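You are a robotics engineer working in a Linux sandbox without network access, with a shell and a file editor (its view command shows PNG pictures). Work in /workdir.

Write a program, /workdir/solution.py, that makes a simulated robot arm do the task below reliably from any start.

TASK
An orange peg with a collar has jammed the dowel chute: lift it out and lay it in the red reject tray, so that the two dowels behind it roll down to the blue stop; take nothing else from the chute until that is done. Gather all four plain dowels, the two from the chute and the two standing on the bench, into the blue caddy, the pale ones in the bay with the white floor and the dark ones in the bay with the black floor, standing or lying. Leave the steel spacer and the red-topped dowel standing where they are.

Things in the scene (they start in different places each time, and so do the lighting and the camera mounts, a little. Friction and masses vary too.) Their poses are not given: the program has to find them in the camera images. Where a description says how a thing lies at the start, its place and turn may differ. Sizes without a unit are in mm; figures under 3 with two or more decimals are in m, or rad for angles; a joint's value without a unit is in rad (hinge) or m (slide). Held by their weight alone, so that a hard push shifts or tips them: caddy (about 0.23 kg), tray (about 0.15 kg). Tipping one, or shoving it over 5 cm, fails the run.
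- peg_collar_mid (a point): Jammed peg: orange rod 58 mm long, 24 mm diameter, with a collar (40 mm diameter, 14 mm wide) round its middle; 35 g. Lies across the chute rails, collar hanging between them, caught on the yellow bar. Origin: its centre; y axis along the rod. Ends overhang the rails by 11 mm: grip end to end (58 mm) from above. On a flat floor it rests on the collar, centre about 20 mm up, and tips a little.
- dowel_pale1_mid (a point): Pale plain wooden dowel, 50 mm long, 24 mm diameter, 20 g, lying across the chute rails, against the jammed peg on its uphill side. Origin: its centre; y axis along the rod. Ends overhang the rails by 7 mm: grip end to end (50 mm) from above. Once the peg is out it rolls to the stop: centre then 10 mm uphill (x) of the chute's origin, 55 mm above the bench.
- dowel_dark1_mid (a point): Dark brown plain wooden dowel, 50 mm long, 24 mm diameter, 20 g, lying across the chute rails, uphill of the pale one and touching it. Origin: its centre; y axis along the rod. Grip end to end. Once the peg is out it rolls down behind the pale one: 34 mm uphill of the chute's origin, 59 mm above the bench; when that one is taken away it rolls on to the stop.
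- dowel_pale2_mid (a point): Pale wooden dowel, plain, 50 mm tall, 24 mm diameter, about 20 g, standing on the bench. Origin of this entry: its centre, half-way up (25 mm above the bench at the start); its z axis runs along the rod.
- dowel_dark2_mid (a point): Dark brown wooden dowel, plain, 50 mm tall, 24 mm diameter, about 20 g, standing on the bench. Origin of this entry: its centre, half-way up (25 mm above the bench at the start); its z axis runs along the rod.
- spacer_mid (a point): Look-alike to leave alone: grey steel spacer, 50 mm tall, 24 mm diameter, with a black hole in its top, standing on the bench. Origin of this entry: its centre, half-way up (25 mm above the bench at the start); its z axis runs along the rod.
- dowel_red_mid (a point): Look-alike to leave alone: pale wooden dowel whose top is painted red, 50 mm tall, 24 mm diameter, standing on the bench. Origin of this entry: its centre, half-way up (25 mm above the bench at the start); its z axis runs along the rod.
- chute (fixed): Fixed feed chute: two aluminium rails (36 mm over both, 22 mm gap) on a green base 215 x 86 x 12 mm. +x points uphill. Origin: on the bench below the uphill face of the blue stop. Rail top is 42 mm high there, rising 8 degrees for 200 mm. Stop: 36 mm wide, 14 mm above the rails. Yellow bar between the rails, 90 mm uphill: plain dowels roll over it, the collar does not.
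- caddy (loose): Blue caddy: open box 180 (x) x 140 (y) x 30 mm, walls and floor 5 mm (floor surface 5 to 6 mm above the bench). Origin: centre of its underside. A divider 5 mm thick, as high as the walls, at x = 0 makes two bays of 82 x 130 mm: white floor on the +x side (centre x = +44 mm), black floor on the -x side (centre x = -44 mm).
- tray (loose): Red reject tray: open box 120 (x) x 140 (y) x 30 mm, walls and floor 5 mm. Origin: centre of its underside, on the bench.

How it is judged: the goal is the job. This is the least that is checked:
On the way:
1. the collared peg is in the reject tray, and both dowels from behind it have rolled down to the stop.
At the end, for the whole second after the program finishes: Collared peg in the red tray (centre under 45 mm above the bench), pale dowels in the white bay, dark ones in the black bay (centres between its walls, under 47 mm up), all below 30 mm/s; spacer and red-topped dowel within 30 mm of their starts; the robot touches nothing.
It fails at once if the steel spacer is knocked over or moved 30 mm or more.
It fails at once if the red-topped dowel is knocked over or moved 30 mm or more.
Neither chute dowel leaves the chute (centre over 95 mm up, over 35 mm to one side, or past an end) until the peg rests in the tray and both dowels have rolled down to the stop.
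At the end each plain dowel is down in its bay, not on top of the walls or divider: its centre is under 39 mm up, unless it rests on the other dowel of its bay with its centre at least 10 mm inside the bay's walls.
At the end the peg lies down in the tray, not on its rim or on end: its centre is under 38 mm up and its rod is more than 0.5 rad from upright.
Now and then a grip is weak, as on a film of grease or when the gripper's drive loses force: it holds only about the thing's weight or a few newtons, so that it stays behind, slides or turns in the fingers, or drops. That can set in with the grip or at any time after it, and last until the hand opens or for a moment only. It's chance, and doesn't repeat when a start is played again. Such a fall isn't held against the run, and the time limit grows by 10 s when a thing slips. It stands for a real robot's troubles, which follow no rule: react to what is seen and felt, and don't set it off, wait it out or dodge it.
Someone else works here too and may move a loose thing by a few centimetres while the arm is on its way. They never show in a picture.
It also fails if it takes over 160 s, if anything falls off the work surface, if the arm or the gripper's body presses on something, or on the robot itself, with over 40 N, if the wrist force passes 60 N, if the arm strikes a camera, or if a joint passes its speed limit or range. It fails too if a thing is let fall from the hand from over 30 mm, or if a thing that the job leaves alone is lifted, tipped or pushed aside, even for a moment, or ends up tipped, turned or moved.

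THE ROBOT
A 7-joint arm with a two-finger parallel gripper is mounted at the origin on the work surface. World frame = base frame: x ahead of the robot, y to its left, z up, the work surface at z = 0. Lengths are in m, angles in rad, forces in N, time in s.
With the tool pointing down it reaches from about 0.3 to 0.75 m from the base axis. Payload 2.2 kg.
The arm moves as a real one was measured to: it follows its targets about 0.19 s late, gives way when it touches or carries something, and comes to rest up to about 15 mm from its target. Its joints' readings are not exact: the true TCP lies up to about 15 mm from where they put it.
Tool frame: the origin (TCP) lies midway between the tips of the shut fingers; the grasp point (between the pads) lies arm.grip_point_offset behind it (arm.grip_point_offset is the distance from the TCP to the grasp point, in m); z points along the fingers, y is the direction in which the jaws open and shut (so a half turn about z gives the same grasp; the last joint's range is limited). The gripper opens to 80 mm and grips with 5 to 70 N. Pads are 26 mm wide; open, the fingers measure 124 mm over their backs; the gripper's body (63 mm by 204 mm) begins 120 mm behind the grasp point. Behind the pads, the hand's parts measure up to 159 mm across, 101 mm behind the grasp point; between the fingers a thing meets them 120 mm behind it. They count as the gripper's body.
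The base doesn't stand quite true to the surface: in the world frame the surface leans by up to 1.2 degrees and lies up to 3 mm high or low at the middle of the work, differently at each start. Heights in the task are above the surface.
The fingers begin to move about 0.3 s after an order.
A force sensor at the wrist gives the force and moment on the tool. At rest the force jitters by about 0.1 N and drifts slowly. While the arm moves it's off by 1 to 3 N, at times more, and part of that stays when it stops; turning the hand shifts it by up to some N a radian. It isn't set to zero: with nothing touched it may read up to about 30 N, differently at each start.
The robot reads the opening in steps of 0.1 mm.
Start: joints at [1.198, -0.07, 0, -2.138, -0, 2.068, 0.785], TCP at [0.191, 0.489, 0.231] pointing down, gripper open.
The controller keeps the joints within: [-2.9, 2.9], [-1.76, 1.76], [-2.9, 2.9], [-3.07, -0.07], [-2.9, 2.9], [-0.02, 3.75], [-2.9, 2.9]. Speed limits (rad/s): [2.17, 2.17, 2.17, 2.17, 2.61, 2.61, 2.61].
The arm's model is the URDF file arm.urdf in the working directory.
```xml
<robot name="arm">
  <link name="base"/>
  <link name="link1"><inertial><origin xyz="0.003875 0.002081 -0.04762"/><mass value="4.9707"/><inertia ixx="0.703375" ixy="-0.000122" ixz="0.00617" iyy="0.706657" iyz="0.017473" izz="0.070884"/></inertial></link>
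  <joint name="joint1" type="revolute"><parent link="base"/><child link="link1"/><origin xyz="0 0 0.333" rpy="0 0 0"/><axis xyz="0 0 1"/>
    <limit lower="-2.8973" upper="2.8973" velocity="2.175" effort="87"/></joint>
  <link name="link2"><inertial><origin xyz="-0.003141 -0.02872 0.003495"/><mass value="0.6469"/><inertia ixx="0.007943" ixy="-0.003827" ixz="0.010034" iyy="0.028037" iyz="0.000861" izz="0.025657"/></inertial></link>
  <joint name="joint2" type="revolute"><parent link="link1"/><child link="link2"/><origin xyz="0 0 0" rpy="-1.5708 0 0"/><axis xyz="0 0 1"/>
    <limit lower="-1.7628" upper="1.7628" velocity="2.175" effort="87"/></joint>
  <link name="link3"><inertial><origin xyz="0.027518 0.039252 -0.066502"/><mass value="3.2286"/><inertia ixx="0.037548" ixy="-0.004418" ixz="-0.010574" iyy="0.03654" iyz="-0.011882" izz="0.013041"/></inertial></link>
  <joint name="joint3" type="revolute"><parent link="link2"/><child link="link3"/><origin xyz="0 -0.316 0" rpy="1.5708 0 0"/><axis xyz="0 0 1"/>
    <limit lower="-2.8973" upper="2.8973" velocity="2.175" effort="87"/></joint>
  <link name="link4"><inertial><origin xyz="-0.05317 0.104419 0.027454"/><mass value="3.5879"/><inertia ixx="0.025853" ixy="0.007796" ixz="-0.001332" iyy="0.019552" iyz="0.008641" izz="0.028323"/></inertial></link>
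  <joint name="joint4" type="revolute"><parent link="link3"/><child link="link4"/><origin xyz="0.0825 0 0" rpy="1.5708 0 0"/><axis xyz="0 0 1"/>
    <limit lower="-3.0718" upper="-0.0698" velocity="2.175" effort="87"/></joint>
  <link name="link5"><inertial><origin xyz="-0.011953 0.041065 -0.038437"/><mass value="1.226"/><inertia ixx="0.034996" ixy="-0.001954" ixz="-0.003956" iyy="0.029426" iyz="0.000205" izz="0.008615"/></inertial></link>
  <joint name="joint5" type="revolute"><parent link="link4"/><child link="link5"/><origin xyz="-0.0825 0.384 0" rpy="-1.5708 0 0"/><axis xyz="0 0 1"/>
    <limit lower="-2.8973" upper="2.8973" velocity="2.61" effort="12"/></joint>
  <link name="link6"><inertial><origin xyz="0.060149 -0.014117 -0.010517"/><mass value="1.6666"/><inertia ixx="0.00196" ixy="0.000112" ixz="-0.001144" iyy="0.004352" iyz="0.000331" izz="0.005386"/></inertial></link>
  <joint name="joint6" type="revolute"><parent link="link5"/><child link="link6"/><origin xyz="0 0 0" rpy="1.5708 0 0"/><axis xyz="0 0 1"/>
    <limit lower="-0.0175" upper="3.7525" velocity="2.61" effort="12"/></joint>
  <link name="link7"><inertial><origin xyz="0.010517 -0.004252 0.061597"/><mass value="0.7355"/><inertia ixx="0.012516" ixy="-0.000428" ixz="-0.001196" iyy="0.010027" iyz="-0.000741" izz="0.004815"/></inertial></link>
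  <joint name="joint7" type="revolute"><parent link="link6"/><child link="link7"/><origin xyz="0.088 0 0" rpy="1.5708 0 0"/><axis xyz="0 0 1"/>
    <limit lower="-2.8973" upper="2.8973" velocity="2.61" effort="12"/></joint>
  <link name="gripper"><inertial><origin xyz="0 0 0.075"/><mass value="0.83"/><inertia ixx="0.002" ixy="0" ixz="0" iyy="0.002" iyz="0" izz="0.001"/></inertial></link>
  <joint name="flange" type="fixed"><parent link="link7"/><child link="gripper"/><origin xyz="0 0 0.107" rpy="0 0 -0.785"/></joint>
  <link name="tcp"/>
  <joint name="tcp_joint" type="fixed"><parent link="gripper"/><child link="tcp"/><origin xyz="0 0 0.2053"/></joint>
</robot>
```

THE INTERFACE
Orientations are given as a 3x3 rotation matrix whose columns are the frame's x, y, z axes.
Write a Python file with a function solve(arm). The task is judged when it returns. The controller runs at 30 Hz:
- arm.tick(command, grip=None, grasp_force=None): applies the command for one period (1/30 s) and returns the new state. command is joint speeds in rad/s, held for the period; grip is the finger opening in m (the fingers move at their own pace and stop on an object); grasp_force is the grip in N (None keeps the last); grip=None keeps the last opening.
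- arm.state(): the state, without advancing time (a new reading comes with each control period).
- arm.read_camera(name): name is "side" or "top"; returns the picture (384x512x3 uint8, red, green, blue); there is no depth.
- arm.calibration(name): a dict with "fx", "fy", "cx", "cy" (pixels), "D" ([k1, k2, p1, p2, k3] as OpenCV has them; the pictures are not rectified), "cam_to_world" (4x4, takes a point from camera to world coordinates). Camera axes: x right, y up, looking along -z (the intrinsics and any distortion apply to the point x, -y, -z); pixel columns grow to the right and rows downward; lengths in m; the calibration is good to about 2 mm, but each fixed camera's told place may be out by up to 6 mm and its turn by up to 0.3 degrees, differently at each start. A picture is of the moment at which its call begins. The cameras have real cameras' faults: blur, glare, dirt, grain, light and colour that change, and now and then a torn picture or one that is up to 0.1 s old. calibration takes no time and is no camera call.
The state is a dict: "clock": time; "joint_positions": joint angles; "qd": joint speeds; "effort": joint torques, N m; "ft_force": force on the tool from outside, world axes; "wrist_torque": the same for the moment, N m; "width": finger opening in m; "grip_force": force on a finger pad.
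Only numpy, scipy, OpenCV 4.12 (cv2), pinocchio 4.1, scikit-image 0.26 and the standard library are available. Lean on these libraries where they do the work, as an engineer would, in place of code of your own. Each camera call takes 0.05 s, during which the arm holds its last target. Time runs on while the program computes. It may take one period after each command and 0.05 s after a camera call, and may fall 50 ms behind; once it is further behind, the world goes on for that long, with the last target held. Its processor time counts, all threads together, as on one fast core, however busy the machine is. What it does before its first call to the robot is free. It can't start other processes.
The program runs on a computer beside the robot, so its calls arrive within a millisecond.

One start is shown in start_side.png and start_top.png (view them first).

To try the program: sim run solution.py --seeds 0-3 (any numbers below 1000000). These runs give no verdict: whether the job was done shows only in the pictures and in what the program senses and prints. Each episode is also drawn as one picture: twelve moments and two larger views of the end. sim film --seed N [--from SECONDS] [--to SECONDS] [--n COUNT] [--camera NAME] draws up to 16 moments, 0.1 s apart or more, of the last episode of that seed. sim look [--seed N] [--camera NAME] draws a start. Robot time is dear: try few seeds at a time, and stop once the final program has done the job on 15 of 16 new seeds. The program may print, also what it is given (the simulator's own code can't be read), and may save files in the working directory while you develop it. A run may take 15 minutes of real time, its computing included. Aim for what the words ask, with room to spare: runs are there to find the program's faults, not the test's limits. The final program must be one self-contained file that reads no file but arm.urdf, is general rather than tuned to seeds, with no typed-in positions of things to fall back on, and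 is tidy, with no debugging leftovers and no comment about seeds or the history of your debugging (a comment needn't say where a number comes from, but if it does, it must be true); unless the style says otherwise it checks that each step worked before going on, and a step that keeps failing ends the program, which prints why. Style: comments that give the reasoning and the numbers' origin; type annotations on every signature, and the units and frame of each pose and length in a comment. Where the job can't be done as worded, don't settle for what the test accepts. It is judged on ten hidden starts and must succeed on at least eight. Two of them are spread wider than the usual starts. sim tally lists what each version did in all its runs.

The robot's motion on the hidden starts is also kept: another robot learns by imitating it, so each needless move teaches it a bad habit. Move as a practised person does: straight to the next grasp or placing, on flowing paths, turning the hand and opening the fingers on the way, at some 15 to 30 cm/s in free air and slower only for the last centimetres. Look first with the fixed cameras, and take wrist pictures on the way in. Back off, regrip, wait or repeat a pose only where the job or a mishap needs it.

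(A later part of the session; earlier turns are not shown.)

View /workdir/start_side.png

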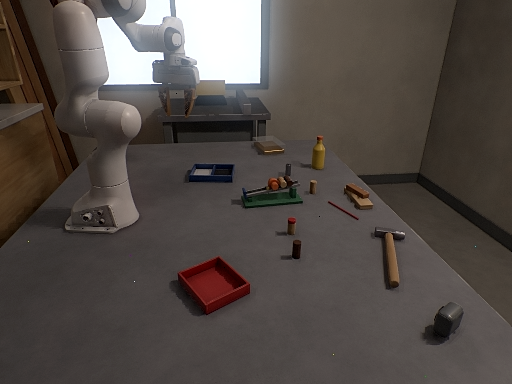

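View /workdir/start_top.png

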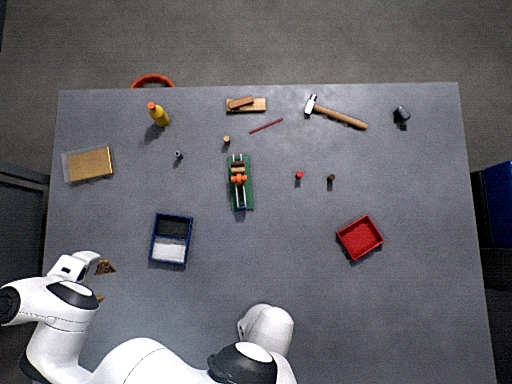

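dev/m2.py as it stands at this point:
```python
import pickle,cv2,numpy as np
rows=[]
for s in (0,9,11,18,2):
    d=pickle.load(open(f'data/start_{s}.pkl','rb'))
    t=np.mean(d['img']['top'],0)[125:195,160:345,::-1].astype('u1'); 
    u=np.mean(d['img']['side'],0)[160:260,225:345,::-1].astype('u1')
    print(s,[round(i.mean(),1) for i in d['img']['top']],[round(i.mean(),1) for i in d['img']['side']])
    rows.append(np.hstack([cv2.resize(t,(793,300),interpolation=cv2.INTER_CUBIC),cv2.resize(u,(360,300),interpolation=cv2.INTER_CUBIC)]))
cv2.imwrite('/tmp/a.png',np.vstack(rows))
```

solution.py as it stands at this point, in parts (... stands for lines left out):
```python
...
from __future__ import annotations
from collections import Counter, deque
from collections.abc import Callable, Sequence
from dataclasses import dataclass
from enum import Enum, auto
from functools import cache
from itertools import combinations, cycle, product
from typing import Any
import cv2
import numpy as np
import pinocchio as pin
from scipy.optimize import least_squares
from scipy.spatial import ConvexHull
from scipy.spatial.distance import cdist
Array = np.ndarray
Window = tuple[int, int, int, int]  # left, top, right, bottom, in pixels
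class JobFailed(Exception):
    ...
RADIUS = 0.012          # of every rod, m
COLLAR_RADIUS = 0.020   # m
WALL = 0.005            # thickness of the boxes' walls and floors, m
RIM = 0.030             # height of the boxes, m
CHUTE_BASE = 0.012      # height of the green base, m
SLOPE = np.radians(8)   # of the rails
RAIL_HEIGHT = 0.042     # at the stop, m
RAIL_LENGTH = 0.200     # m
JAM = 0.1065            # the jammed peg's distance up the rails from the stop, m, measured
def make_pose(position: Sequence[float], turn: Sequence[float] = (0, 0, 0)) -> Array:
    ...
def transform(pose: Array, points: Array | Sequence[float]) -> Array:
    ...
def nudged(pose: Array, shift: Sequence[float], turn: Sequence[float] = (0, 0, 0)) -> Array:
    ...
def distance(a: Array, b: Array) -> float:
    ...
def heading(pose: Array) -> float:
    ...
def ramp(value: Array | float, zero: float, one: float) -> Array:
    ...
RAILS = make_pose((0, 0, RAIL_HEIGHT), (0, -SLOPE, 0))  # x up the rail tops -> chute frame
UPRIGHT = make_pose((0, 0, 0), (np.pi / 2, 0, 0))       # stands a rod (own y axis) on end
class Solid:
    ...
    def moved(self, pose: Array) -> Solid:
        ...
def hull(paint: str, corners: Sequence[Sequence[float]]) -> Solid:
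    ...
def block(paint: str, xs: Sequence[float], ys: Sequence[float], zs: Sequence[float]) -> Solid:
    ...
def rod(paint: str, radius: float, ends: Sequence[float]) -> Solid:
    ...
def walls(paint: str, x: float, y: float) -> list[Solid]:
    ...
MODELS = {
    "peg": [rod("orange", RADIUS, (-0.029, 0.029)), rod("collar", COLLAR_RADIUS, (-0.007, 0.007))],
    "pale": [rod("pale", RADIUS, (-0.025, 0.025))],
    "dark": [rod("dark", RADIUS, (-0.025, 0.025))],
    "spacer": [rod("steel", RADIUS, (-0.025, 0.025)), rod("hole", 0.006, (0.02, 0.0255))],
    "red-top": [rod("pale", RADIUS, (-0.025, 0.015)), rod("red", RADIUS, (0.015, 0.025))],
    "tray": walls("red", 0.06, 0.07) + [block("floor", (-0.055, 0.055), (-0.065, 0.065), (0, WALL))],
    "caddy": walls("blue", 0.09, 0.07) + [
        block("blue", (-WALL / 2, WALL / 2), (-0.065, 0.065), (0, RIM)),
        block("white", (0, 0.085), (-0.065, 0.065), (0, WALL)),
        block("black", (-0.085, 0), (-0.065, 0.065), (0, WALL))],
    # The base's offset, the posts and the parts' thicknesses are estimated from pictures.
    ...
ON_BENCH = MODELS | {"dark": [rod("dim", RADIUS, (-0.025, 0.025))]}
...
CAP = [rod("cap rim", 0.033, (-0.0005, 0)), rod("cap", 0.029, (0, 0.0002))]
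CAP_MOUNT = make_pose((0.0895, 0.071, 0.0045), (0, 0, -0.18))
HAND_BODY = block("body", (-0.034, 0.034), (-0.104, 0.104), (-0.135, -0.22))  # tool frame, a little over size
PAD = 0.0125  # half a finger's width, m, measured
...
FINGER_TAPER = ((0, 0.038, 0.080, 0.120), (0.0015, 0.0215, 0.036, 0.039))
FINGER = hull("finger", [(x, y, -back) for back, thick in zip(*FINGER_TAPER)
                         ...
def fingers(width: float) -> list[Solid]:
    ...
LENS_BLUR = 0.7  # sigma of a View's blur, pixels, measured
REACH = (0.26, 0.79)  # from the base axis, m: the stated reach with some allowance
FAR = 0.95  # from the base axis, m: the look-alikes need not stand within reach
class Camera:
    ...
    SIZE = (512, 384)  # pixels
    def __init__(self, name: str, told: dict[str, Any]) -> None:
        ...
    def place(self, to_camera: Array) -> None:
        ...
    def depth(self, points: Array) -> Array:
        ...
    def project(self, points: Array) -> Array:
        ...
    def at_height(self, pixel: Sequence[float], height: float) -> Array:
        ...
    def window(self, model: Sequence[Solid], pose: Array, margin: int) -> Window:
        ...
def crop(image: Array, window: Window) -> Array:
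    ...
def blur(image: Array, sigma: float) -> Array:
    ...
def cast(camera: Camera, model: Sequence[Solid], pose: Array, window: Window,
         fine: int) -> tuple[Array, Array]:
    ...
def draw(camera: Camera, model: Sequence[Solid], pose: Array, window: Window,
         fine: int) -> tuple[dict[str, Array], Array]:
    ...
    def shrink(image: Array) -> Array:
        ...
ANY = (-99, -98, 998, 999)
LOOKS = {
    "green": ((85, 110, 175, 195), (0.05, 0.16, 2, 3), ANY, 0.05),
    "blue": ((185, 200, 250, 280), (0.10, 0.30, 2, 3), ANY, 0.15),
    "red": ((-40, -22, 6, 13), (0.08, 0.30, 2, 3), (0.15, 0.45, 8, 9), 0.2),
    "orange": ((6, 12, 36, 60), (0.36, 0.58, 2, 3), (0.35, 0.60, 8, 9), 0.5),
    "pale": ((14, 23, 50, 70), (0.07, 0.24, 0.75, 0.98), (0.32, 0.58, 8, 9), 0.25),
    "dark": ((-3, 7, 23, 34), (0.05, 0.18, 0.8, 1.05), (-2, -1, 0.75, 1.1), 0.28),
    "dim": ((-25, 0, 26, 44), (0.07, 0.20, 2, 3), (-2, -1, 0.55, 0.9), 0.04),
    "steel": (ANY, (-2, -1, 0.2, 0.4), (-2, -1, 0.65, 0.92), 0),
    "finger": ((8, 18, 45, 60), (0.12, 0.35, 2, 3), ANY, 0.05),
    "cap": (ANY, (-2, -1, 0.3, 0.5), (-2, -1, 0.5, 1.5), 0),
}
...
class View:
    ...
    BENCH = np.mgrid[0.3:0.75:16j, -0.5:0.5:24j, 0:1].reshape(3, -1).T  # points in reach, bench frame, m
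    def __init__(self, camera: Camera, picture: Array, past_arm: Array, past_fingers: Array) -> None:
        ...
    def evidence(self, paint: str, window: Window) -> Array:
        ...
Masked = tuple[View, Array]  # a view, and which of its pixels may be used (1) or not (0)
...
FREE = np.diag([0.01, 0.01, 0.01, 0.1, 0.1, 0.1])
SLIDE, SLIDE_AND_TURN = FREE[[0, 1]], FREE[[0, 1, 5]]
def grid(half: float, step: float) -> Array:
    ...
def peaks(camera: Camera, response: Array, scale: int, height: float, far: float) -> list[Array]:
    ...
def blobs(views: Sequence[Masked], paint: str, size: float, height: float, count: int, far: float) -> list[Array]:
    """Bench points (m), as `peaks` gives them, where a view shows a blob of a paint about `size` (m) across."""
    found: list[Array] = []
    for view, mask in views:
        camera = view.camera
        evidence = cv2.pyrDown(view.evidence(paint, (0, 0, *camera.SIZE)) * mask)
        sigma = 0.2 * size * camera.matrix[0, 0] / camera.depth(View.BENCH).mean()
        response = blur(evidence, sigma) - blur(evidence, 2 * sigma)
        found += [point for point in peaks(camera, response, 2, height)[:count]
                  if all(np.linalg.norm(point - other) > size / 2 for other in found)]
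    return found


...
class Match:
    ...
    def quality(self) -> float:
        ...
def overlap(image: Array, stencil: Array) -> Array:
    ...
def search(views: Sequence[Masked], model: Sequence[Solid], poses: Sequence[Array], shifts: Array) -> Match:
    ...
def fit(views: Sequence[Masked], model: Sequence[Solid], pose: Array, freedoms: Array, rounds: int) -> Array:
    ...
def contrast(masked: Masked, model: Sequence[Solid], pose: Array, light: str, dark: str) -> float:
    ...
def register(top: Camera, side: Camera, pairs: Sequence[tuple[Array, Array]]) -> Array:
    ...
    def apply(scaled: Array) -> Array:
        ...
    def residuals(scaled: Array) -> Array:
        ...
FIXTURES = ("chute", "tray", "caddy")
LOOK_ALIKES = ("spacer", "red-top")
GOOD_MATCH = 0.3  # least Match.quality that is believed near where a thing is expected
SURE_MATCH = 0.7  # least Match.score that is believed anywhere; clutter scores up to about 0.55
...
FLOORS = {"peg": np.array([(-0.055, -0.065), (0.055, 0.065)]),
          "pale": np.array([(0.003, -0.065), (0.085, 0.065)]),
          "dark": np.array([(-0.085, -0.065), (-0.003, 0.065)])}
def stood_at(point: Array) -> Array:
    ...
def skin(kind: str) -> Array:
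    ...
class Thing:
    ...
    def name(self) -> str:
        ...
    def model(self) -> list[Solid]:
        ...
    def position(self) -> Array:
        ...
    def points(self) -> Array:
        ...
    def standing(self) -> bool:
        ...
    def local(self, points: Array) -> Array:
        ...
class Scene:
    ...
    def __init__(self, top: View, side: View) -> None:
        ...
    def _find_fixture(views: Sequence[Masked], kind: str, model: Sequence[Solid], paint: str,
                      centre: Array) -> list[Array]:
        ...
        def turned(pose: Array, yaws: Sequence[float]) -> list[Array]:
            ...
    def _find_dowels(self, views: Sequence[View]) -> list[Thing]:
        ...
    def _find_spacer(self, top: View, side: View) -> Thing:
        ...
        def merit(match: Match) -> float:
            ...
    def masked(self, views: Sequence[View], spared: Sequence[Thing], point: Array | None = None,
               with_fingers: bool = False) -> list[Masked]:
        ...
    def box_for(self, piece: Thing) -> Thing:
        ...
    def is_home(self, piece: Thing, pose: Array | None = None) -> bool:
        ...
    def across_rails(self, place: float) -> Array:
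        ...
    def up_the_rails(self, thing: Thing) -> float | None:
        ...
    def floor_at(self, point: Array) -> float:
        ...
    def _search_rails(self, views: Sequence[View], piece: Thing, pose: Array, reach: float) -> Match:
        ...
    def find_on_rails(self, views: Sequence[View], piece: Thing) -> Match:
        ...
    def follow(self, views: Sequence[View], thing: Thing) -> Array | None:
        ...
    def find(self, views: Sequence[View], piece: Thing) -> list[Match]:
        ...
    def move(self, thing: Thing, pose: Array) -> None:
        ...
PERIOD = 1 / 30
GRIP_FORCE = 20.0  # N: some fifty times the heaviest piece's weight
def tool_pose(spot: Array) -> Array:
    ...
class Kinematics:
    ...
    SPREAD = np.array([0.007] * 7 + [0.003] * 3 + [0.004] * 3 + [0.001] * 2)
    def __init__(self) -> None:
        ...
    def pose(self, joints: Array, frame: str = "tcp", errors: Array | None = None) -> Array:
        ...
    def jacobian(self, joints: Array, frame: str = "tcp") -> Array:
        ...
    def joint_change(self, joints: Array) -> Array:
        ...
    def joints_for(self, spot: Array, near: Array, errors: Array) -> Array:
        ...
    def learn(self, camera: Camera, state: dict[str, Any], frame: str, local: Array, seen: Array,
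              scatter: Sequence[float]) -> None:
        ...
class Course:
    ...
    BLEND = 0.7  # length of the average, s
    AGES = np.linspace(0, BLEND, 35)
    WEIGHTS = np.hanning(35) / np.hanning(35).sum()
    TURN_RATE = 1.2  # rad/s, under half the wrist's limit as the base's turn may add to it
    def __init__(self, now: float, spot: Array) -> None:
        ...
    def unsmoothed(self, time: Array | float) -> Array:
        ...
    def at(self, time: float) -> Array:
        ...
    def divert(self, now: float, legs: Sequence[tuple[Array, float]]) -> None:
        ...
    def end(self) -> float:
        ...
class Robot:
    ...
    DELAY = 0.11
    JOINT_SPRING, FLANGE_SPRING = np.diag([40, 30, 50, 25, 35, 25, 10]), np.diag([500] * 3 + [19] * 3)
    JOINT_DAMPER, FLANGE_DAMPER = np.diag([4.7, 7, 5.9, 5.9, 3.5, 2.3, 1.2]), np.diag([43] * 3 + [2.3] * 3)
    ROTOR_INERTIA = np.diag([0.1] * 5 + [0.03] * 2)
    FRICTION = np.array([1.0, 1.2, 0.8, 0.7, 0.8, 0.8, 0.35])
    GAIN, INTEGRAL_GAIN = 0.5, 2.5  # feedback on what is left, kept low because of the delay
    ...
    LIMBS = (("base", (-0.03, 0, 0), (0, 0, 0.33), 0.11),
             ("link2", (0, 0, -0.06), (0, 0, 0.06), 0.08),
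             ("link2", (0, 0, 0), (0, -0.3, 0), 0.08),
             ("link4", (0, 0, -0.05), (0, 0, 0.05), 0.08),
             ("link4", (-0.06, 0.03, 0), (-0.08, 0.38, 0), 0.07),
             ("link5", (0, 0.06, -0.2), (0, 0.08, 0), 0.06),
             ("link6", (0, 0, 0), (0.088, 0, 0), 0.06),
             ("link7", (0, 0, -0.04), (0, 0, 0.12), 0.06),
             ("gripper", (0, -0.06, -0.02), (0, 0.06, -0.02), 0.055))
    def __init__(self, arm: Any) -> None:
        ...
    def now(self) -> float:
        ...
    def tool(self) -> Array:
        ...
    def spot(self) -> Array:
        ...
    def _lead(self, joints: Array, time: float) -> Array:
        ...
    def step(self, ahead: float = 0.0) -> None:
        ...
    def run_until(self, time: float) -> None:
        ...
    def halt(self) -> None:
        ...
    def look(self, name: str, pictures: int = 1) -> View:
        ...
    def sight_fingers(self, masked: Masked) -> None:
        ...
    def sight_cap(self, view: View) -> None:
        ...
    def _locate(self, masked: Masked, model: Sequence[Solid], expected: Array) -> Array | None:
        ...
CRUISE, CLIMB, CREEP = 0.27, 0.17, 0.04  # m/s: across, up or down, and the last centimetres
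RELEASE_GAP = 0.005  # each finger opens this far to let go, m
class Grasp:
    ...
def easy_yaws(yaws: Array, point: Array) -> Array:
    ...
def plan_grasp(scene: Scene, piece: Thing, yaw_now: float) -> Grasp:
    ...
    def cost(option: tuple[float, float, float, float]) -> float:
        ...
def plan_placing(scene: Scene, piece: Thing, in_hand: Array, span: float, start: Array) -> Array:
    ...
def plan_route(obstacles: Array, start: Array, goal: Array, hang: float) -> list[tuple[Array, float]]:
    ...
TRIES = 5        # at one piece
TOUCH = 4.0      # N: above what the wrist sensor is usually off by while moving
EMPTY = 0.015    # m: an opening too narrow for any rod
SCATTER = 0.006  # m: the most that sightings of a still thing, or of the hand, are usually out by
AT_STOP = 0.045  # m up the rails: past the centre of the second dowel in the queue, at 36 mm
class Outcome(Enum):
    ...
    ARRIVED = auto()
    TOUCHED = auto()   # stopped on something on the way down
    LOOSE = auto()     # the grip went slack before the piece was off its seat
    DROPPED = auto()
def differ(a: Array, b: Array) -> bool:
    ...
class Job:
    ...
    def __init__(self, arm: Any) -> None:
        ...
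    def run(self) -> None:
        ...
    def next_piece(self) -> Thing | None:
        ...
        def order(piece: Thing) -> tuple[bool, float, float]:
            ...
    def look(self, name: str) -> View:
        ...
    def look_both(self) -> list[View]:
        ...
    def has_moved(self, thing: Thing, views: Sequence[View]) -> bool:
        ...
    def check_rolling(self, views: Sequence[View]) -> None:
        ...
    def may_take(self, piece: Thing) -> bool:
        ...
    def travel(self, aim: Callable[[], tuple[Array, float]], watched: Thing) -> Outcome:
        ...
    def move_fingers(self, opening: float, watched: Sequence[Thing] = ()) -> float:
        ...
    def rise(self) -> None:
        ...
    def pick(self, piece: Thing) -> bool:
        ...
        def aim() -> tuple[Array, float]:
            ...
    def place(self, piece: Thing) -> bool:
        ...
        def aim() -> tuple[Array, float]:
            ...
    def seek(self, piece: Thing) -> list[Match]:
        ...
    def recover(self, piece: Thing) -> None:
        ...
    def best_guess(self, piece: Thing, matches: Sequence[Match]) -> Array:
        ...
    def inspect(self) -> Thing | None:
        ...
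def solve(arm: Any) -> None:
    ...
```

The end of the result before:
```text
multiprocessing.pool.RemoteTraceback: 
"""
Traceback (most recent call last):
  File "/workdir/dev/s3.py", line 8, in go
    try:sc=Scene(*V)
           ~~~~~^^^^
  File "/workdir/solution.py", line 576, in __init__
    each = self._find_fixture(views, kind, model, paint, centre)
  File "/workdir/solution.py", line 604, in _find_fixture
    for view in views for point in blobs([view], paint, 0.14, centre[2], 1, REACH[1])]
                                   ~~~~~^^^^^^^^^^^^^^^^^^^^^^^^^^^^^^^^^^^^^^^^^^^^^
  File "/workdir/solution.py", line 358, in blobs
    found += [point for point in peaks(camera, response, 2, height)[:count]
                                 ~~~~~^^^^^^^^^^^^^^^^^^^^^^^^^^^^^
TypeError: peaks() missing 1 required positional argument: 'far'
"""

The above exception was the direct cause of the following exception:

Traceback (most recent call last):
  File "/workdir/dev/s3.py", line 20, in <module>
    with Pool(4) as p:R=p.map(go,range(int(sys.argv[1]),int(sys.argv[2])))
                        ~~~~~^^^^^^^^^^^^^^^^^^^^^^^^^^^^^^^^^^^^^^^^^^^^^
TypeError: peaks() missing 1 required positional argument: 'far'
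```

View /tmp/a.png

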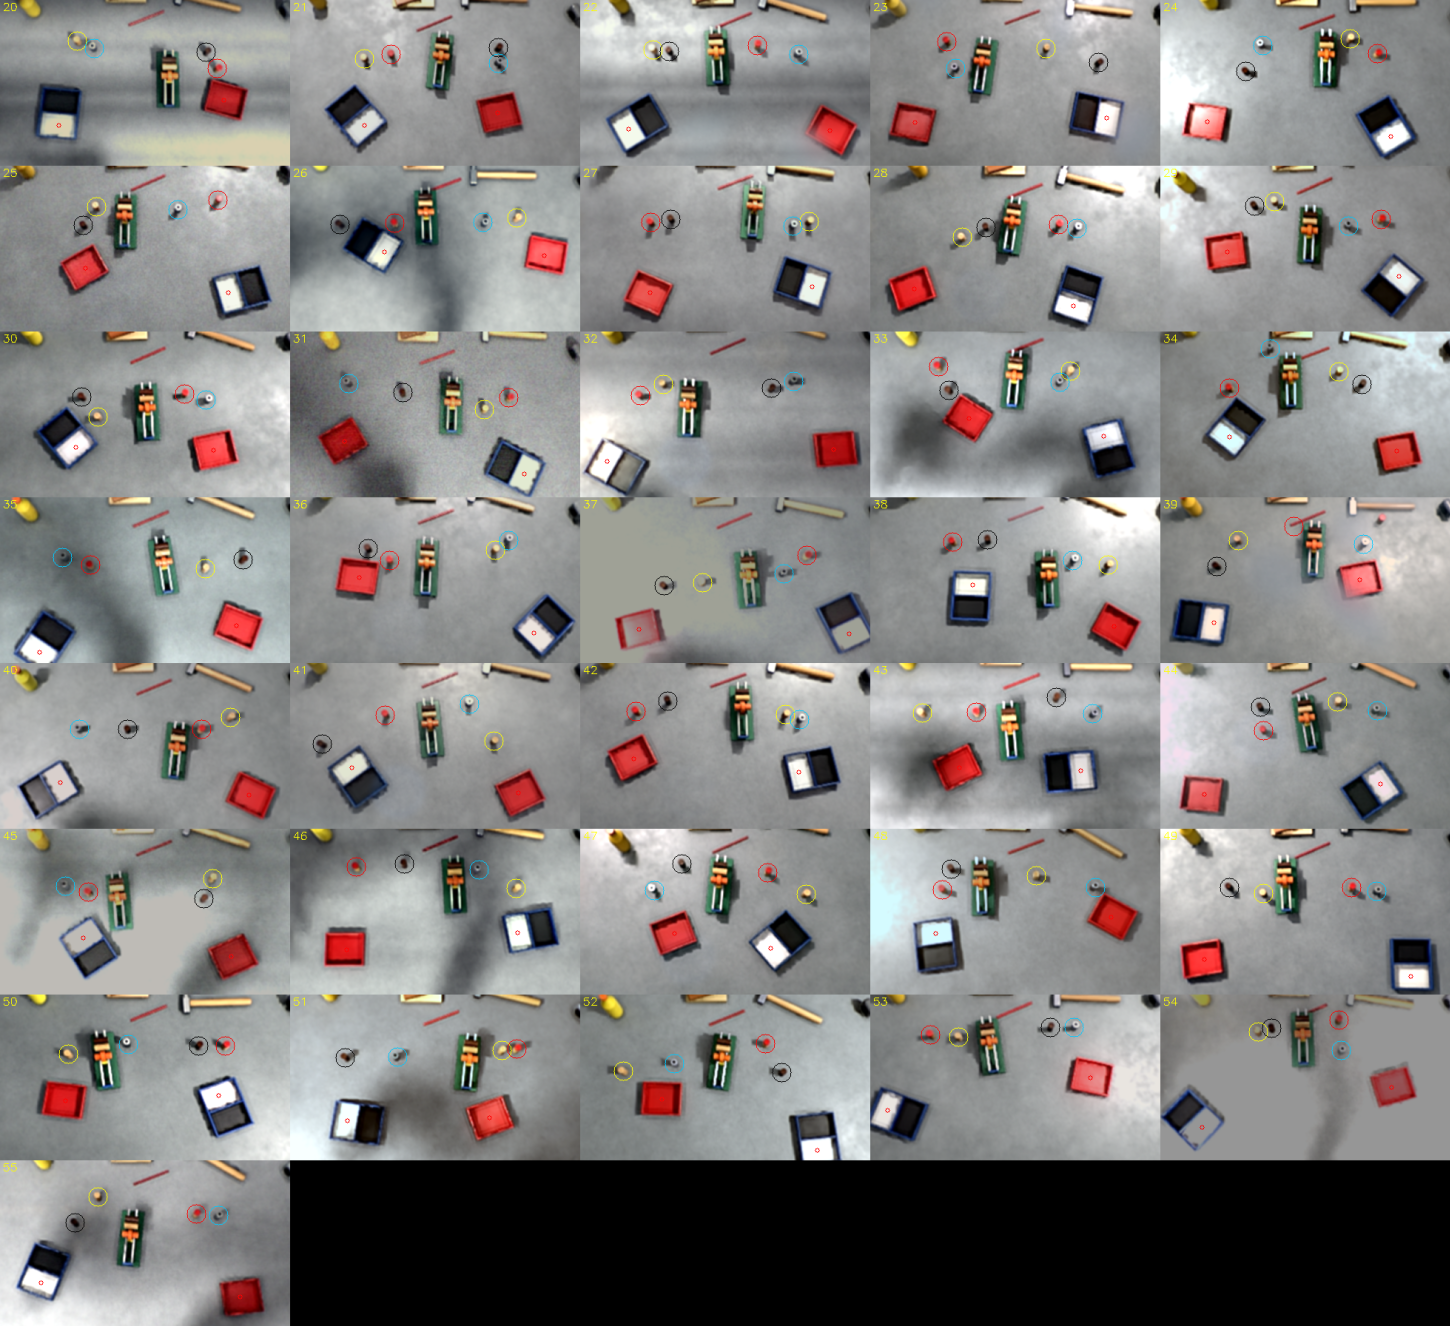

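```bash
cd /workdir; sed -i 's/peaks(camera, response, 2, height)/peaks(camera, response, 2, height, far)/' solution.py
OPENBLAS_NUM_THREADS=1 python3 dev/s3.py 0 56 | cut -c1-3,32-120; python3 -c "
import cv2;a=cv2.imread('/tmp/a.png');cv2.imwrite('/tmp/a.png',cv2.resize(a,None,fx=.74,fy=.74,interpolation=cv2.INTER_AREA))"
```

View /tmp/a.png

```text
 0 pal 0.97/0.83 dar 0.00/0.82 red 0.84/0.77 spa 0.68/0.92 F0.04 F0.04 F0.33 r 0.67 mind 186
 1 pal 0.87/0.87 dar 0.40/0.83 red 0.88/0.89 spa 0.41/0.65 F0.06 F0.00 F0.34 r 0.70 mind 100
 2 pal 0.96/0.70 dar 0.56/0.34 red 0.76/0.00 spa 0.44/0.74 F0.02 F0.12 F0.47 r 0.70 mind 74[
 3 pal 0.82/0.58 dar 0.74/0.66 red 0.71/0.22 spa 0.46/0.61 F0.00 F0.20 F0.48 r 0.68 mind 59[
 4 pal 0.76/0.32 dar 0.83/0.72 red 0.85/0.22 spa 0.42/0.73 F0.00 F0.14 F0.59 r 0.63 mind 67[
 5 pal 0.95/0.64 dar 0.72/0.79 red 0.77/-0.00 spa 0.56/0.32 F0.34 F0.03 F0.41 r 0.67 mind 57
 6 pal 0.97/0.56 dar 0.64/0.54 red 0.78/0.70 spa 0.50/0.64 F0.03 F0.07 F0.59 r 0.69 mind 116
 7 pal 0.70/0.85 dar 0.59/0.41 red 0.78/0.72 spa 0.53/0.69 F0.00 F0.22 F0.25 r 0.70 mind 64[
 8 pal 0.99/0.08 dar 0.76/0.80 red 0.83/0.90 spa 0.41/0.72 F0.00 F0.00 F0.36 r 0.68 mind 71[
 9 pal 0.27/0.78 dar 0.53/0.77 red 0.78/0.78 spa 0.41/0.83 F0.03 F0.09 F0.25 r 0.71 mind 81[
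10 pal 0.74/0.82 dar 0.77/0.15 red 0.88/0.85 spa 0.56/0.78 F0.00 F0.09 F0.34 r 0.68 mind 80[
11 pal 0.01/0.96 dar 0.09/0.73 red 0.26/0.89 spa 0.09/0.31 F0.00 F0.03 F0.18 r 0.71 mind 61[
12 pal 0.87/0.13 dar 0.72/0.73 red 0.62/0.88 spa 0.30/0.05 F0.00 F0.05 F0.29 r 0.71 mind 60[
13 pal 0.91/0.36 dar 0.80/0.76 red 0.81/0.68 spa 0.43/0.71 F0.00 F0.08 F0.37 r 0.61 mind 121
14 pal 0.19/0.64 dar 0.61/0.46 red 0.76/0.25 spa 0.27/0.62 F0.00 F0.34 F0.34 r 0.69 mind 63[
15 pal 0.57/0.92 dar 0.62/0.84 red 0.80/0.25 spa 0.34/0.06 F0.00 F0.04 F0.33 r 0.70 mind 84[
16 pal 0.81/0.93 dar 0.88/0.33 red 0.83/0.32 spa 0.47/0.87 F0.00 F0.02 F0.32 r 0.71 mind 74[
17 pal 0.97/0.52 dar 0.75/0.39 red 0.80/0.66 spa 0.74/0.83 F0.39 F0.13 F0.54 r 0.67 mind 120
18 pal 0.35/0.84 dar 0.36/0.55 red 0.76/0.54 spa 0.39/0.49 F0.02 F0.11 F0.32 r 0.71 mind 87[
19 pal 0.81/0.93 dar 0.88/0.59 red 0.82/0.68 spa 0.54/0.88 F0.00 F0.04 F0.23 r 0.70 mind 49[
20 pal 0.95/0.46 dar 0.53/0.80 red 0.76/0.87 spa 0.39/0.37 F0.31 F0.03 F0.33 r 0.71 mind 72[
21 pal 0.52/0.76 dar 0.70/0.01 red 0.67/0.74 spa 0.40/0.39 F0.00 F0.07 F0.31 r 0.72 mind 60[
22 pal 0.42/0.23 dar 0.41/0.20 red 0.80/0.72 spa 0.39/0.68 F0.00 F0.17 F0.27 r 0.71 mind 64[
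23 pal 0.75/0.85 dar 0.64/0.78 red 0.73/0.20 spa 0.43/0.49 F-0.00 F0.31 F0.32 r 0.67 mind 11
24 pal 0.89/0.46 dar 0.69/0.63 red 0.86/0.68 spa 0.47/0.85 F0.03 F0.32 F0.37 r 0.71 mind 118
25 pal 0.77/0.04 dar 0.63/0.92 red 0.60/0.89 spa 0.34/0.79 F0.00 F0.11 F0.29 r 0.69 mind 88[
26 pal 0.96/0.84 dar 0.27/0.52 red 0.81/0.69 spa 0.32/0.65 F0.00 F0.14 F0.25 r 0.71 mind 131
27 pal 0.57/0.84 dar 0.68/0.77 red 0.68/0.83 spa 0.46/0.65 F0.00 F0.20 F0.35 r 0.71 mind 66[
28 pal 0.95/0.95 dar 0.65/0.46 red 0.68/0.58 spa 0.33/0.56 F0.00 F0.22 F0.27 r 0.68 mind 69[
29 pal 0.50/0.30 dar 0.78/0.22 red 0.85/0.51 spa 0.54/0.57 F0.05 F0.31 F0.41 r 0.72 mind 78[
30 pal 0.94/0.60 dar 0.78/0.66 red 0.68/0.58 spa 0.46/0.61 F0.44 F0.39 F0.34 r 0.64 mind 83[
31 pal 0.75/0.75 dar 0.81/0.65 red 0.84/0.86 spa 0.42/0.45 F0.00 F0.08 F0.36 r 0.63 mind 107
32 pal 0.76/0.04 dar 0.79/0.81 red 0.64/0.38 spa 0.66/0.73 F0.01 F0.16 F0.33 r 0.66 mind 88[
33 pal 0.98/0.79 dar 0.60/0.15 red 0.87/0.73 spa 0.38/0.66 F0.00 F0.11 F0.56 r 0.70 mind 59[
34 pal 0.33/0.89 dar 0.76/0.79 red 0.74/0.88 spa 0.38/0.39 F-0.00 F0.30 F0.29 r 0.71 mind 10
35 pal 0.94/0.85 dar 0.85/0.70 red 0.82/0.66 spa 0.10/0.54 F0.00 F0.00 F0.31 r 0.70 mind 109
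36 pal 0.78/0.90 dar 0.57/0.74 red 0.77/0.27 spa 0.38/0.77 F0.00 F0.12 F0.31 r 0.68 mind 64[
37 pal 0.27/0.72 dar 0.66/0.65 red 0.81/0.78 spa 0.48/0.51 F0.00 F0.15 F0.39 r 0.60 mind 114
38 pal 0.67/0.91 dar 0.65/0.78 red 0.79/0.89 spa 0.45/0.51 F0.03 F0.33 F0.23 r 0.67 mind 134
39 pal 0.82/0.87 dar 0.66/0.83 red 0.55/0.74 spa 0.47/0.71 F0.28 F0.01 F0.37 r 0.72 mind 121
40 pal 0.97/0.69 dar 0.77/0.55 red 0.84/0.39 spa 0.63/0.92 F0.00 F0.09 F0.34 r 0.71 mind 122
41 pal 0.77/0.88 dar 0.59/0.85 red 0.68/0.42 spa 0.34/0.88 F0.00 F0.13 F0.29 r 0.65 mind 170
42 pal 0.67/0.52 dar 0.62/0.77 red 0.72/0.84 spa 0.43/0.49 F0.00 F0.03 F0.35 r 0.71 mind 57[
43 pal 0.96/0.93 dar 0.71/0.67 red 0.84/0.14 spa 0.51/0.83 F-0.00 F0.11 F0.36 r 0.72 mind 15
44 pal 0.93/0.47 dar 0.59/0.40 red 0.69/0.62 spa 0.40/0.75 F0.00 F0.34 F0.50 r 0.71 mind 92[
45 pal 0.91/0.90 dar 0.67/0.71 red 0.84/0.01 spa 0.36/0.31 F0.00 F0.09 F0.31 r 0.69 mind 86[
46 pal 0.99/0.86 dar 0.84/0.58 red 0.88/0.82 spa 0.04/0.28 F0.03 F0.31 F0.35 r 0.69 mind 156
47 pal 0.85/0.78 dar 0.53/0.18 red 0.74/0.80 spa 0.31/0.85 F-0.00 F0.25 F0.42 r 0.71 mind 14
48 pal 0.94/0.41 dar 0.78/0.00 red 0.72/0.27 spa 0.39/0.59 F0.01 F0.22 F0.43 r 0.71 mind 86[
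49 pal 0.74/0.31 dar 0.57/0.67 red 0.82/0.69 spa 0.38/0.55 F0.00 F0.16 F0.56 r 0.69 mind 95[
50 pal 0.99/0.22 dar 0.75/0.77 red 0.75/0.93 spa 0.31/0.35 F0.00 F0.08 F0.35 r 0.67 mind 98[
51 pal 0.93/0.77 dar 0.86/0.77 red 0.84/0.80 spa 0.54/0.86 F0.03 F0.26 F0.36 r 0.69 mind 57[
52 pal 0.97/0.89 dar 0.79/0.80 red 0.80/0.89 spa 0.28/0.83 F0.00 F0.06 F0.35 r 0.66 mind 127
53 pal 0.95/0.07 dar 0.62/0.79 red 0.82/0.60 spa 0.46/0.80 F0.07 F0.20 F0.33 r 0.71 mind 90[
54 pal 0.73/0.66 dar 0.86/0.14 red 0.79/0.78 spa 0.45/0.69 F0.00 F0.05 F0.25 r 0.72 mind 53[
55 pal 0.85/0.88 dar 0.54/0.62 red 0.85/0.77 spa 0.45/0.73 F0.00 F0.09 F0.66 r 0.70 mind 86[
```

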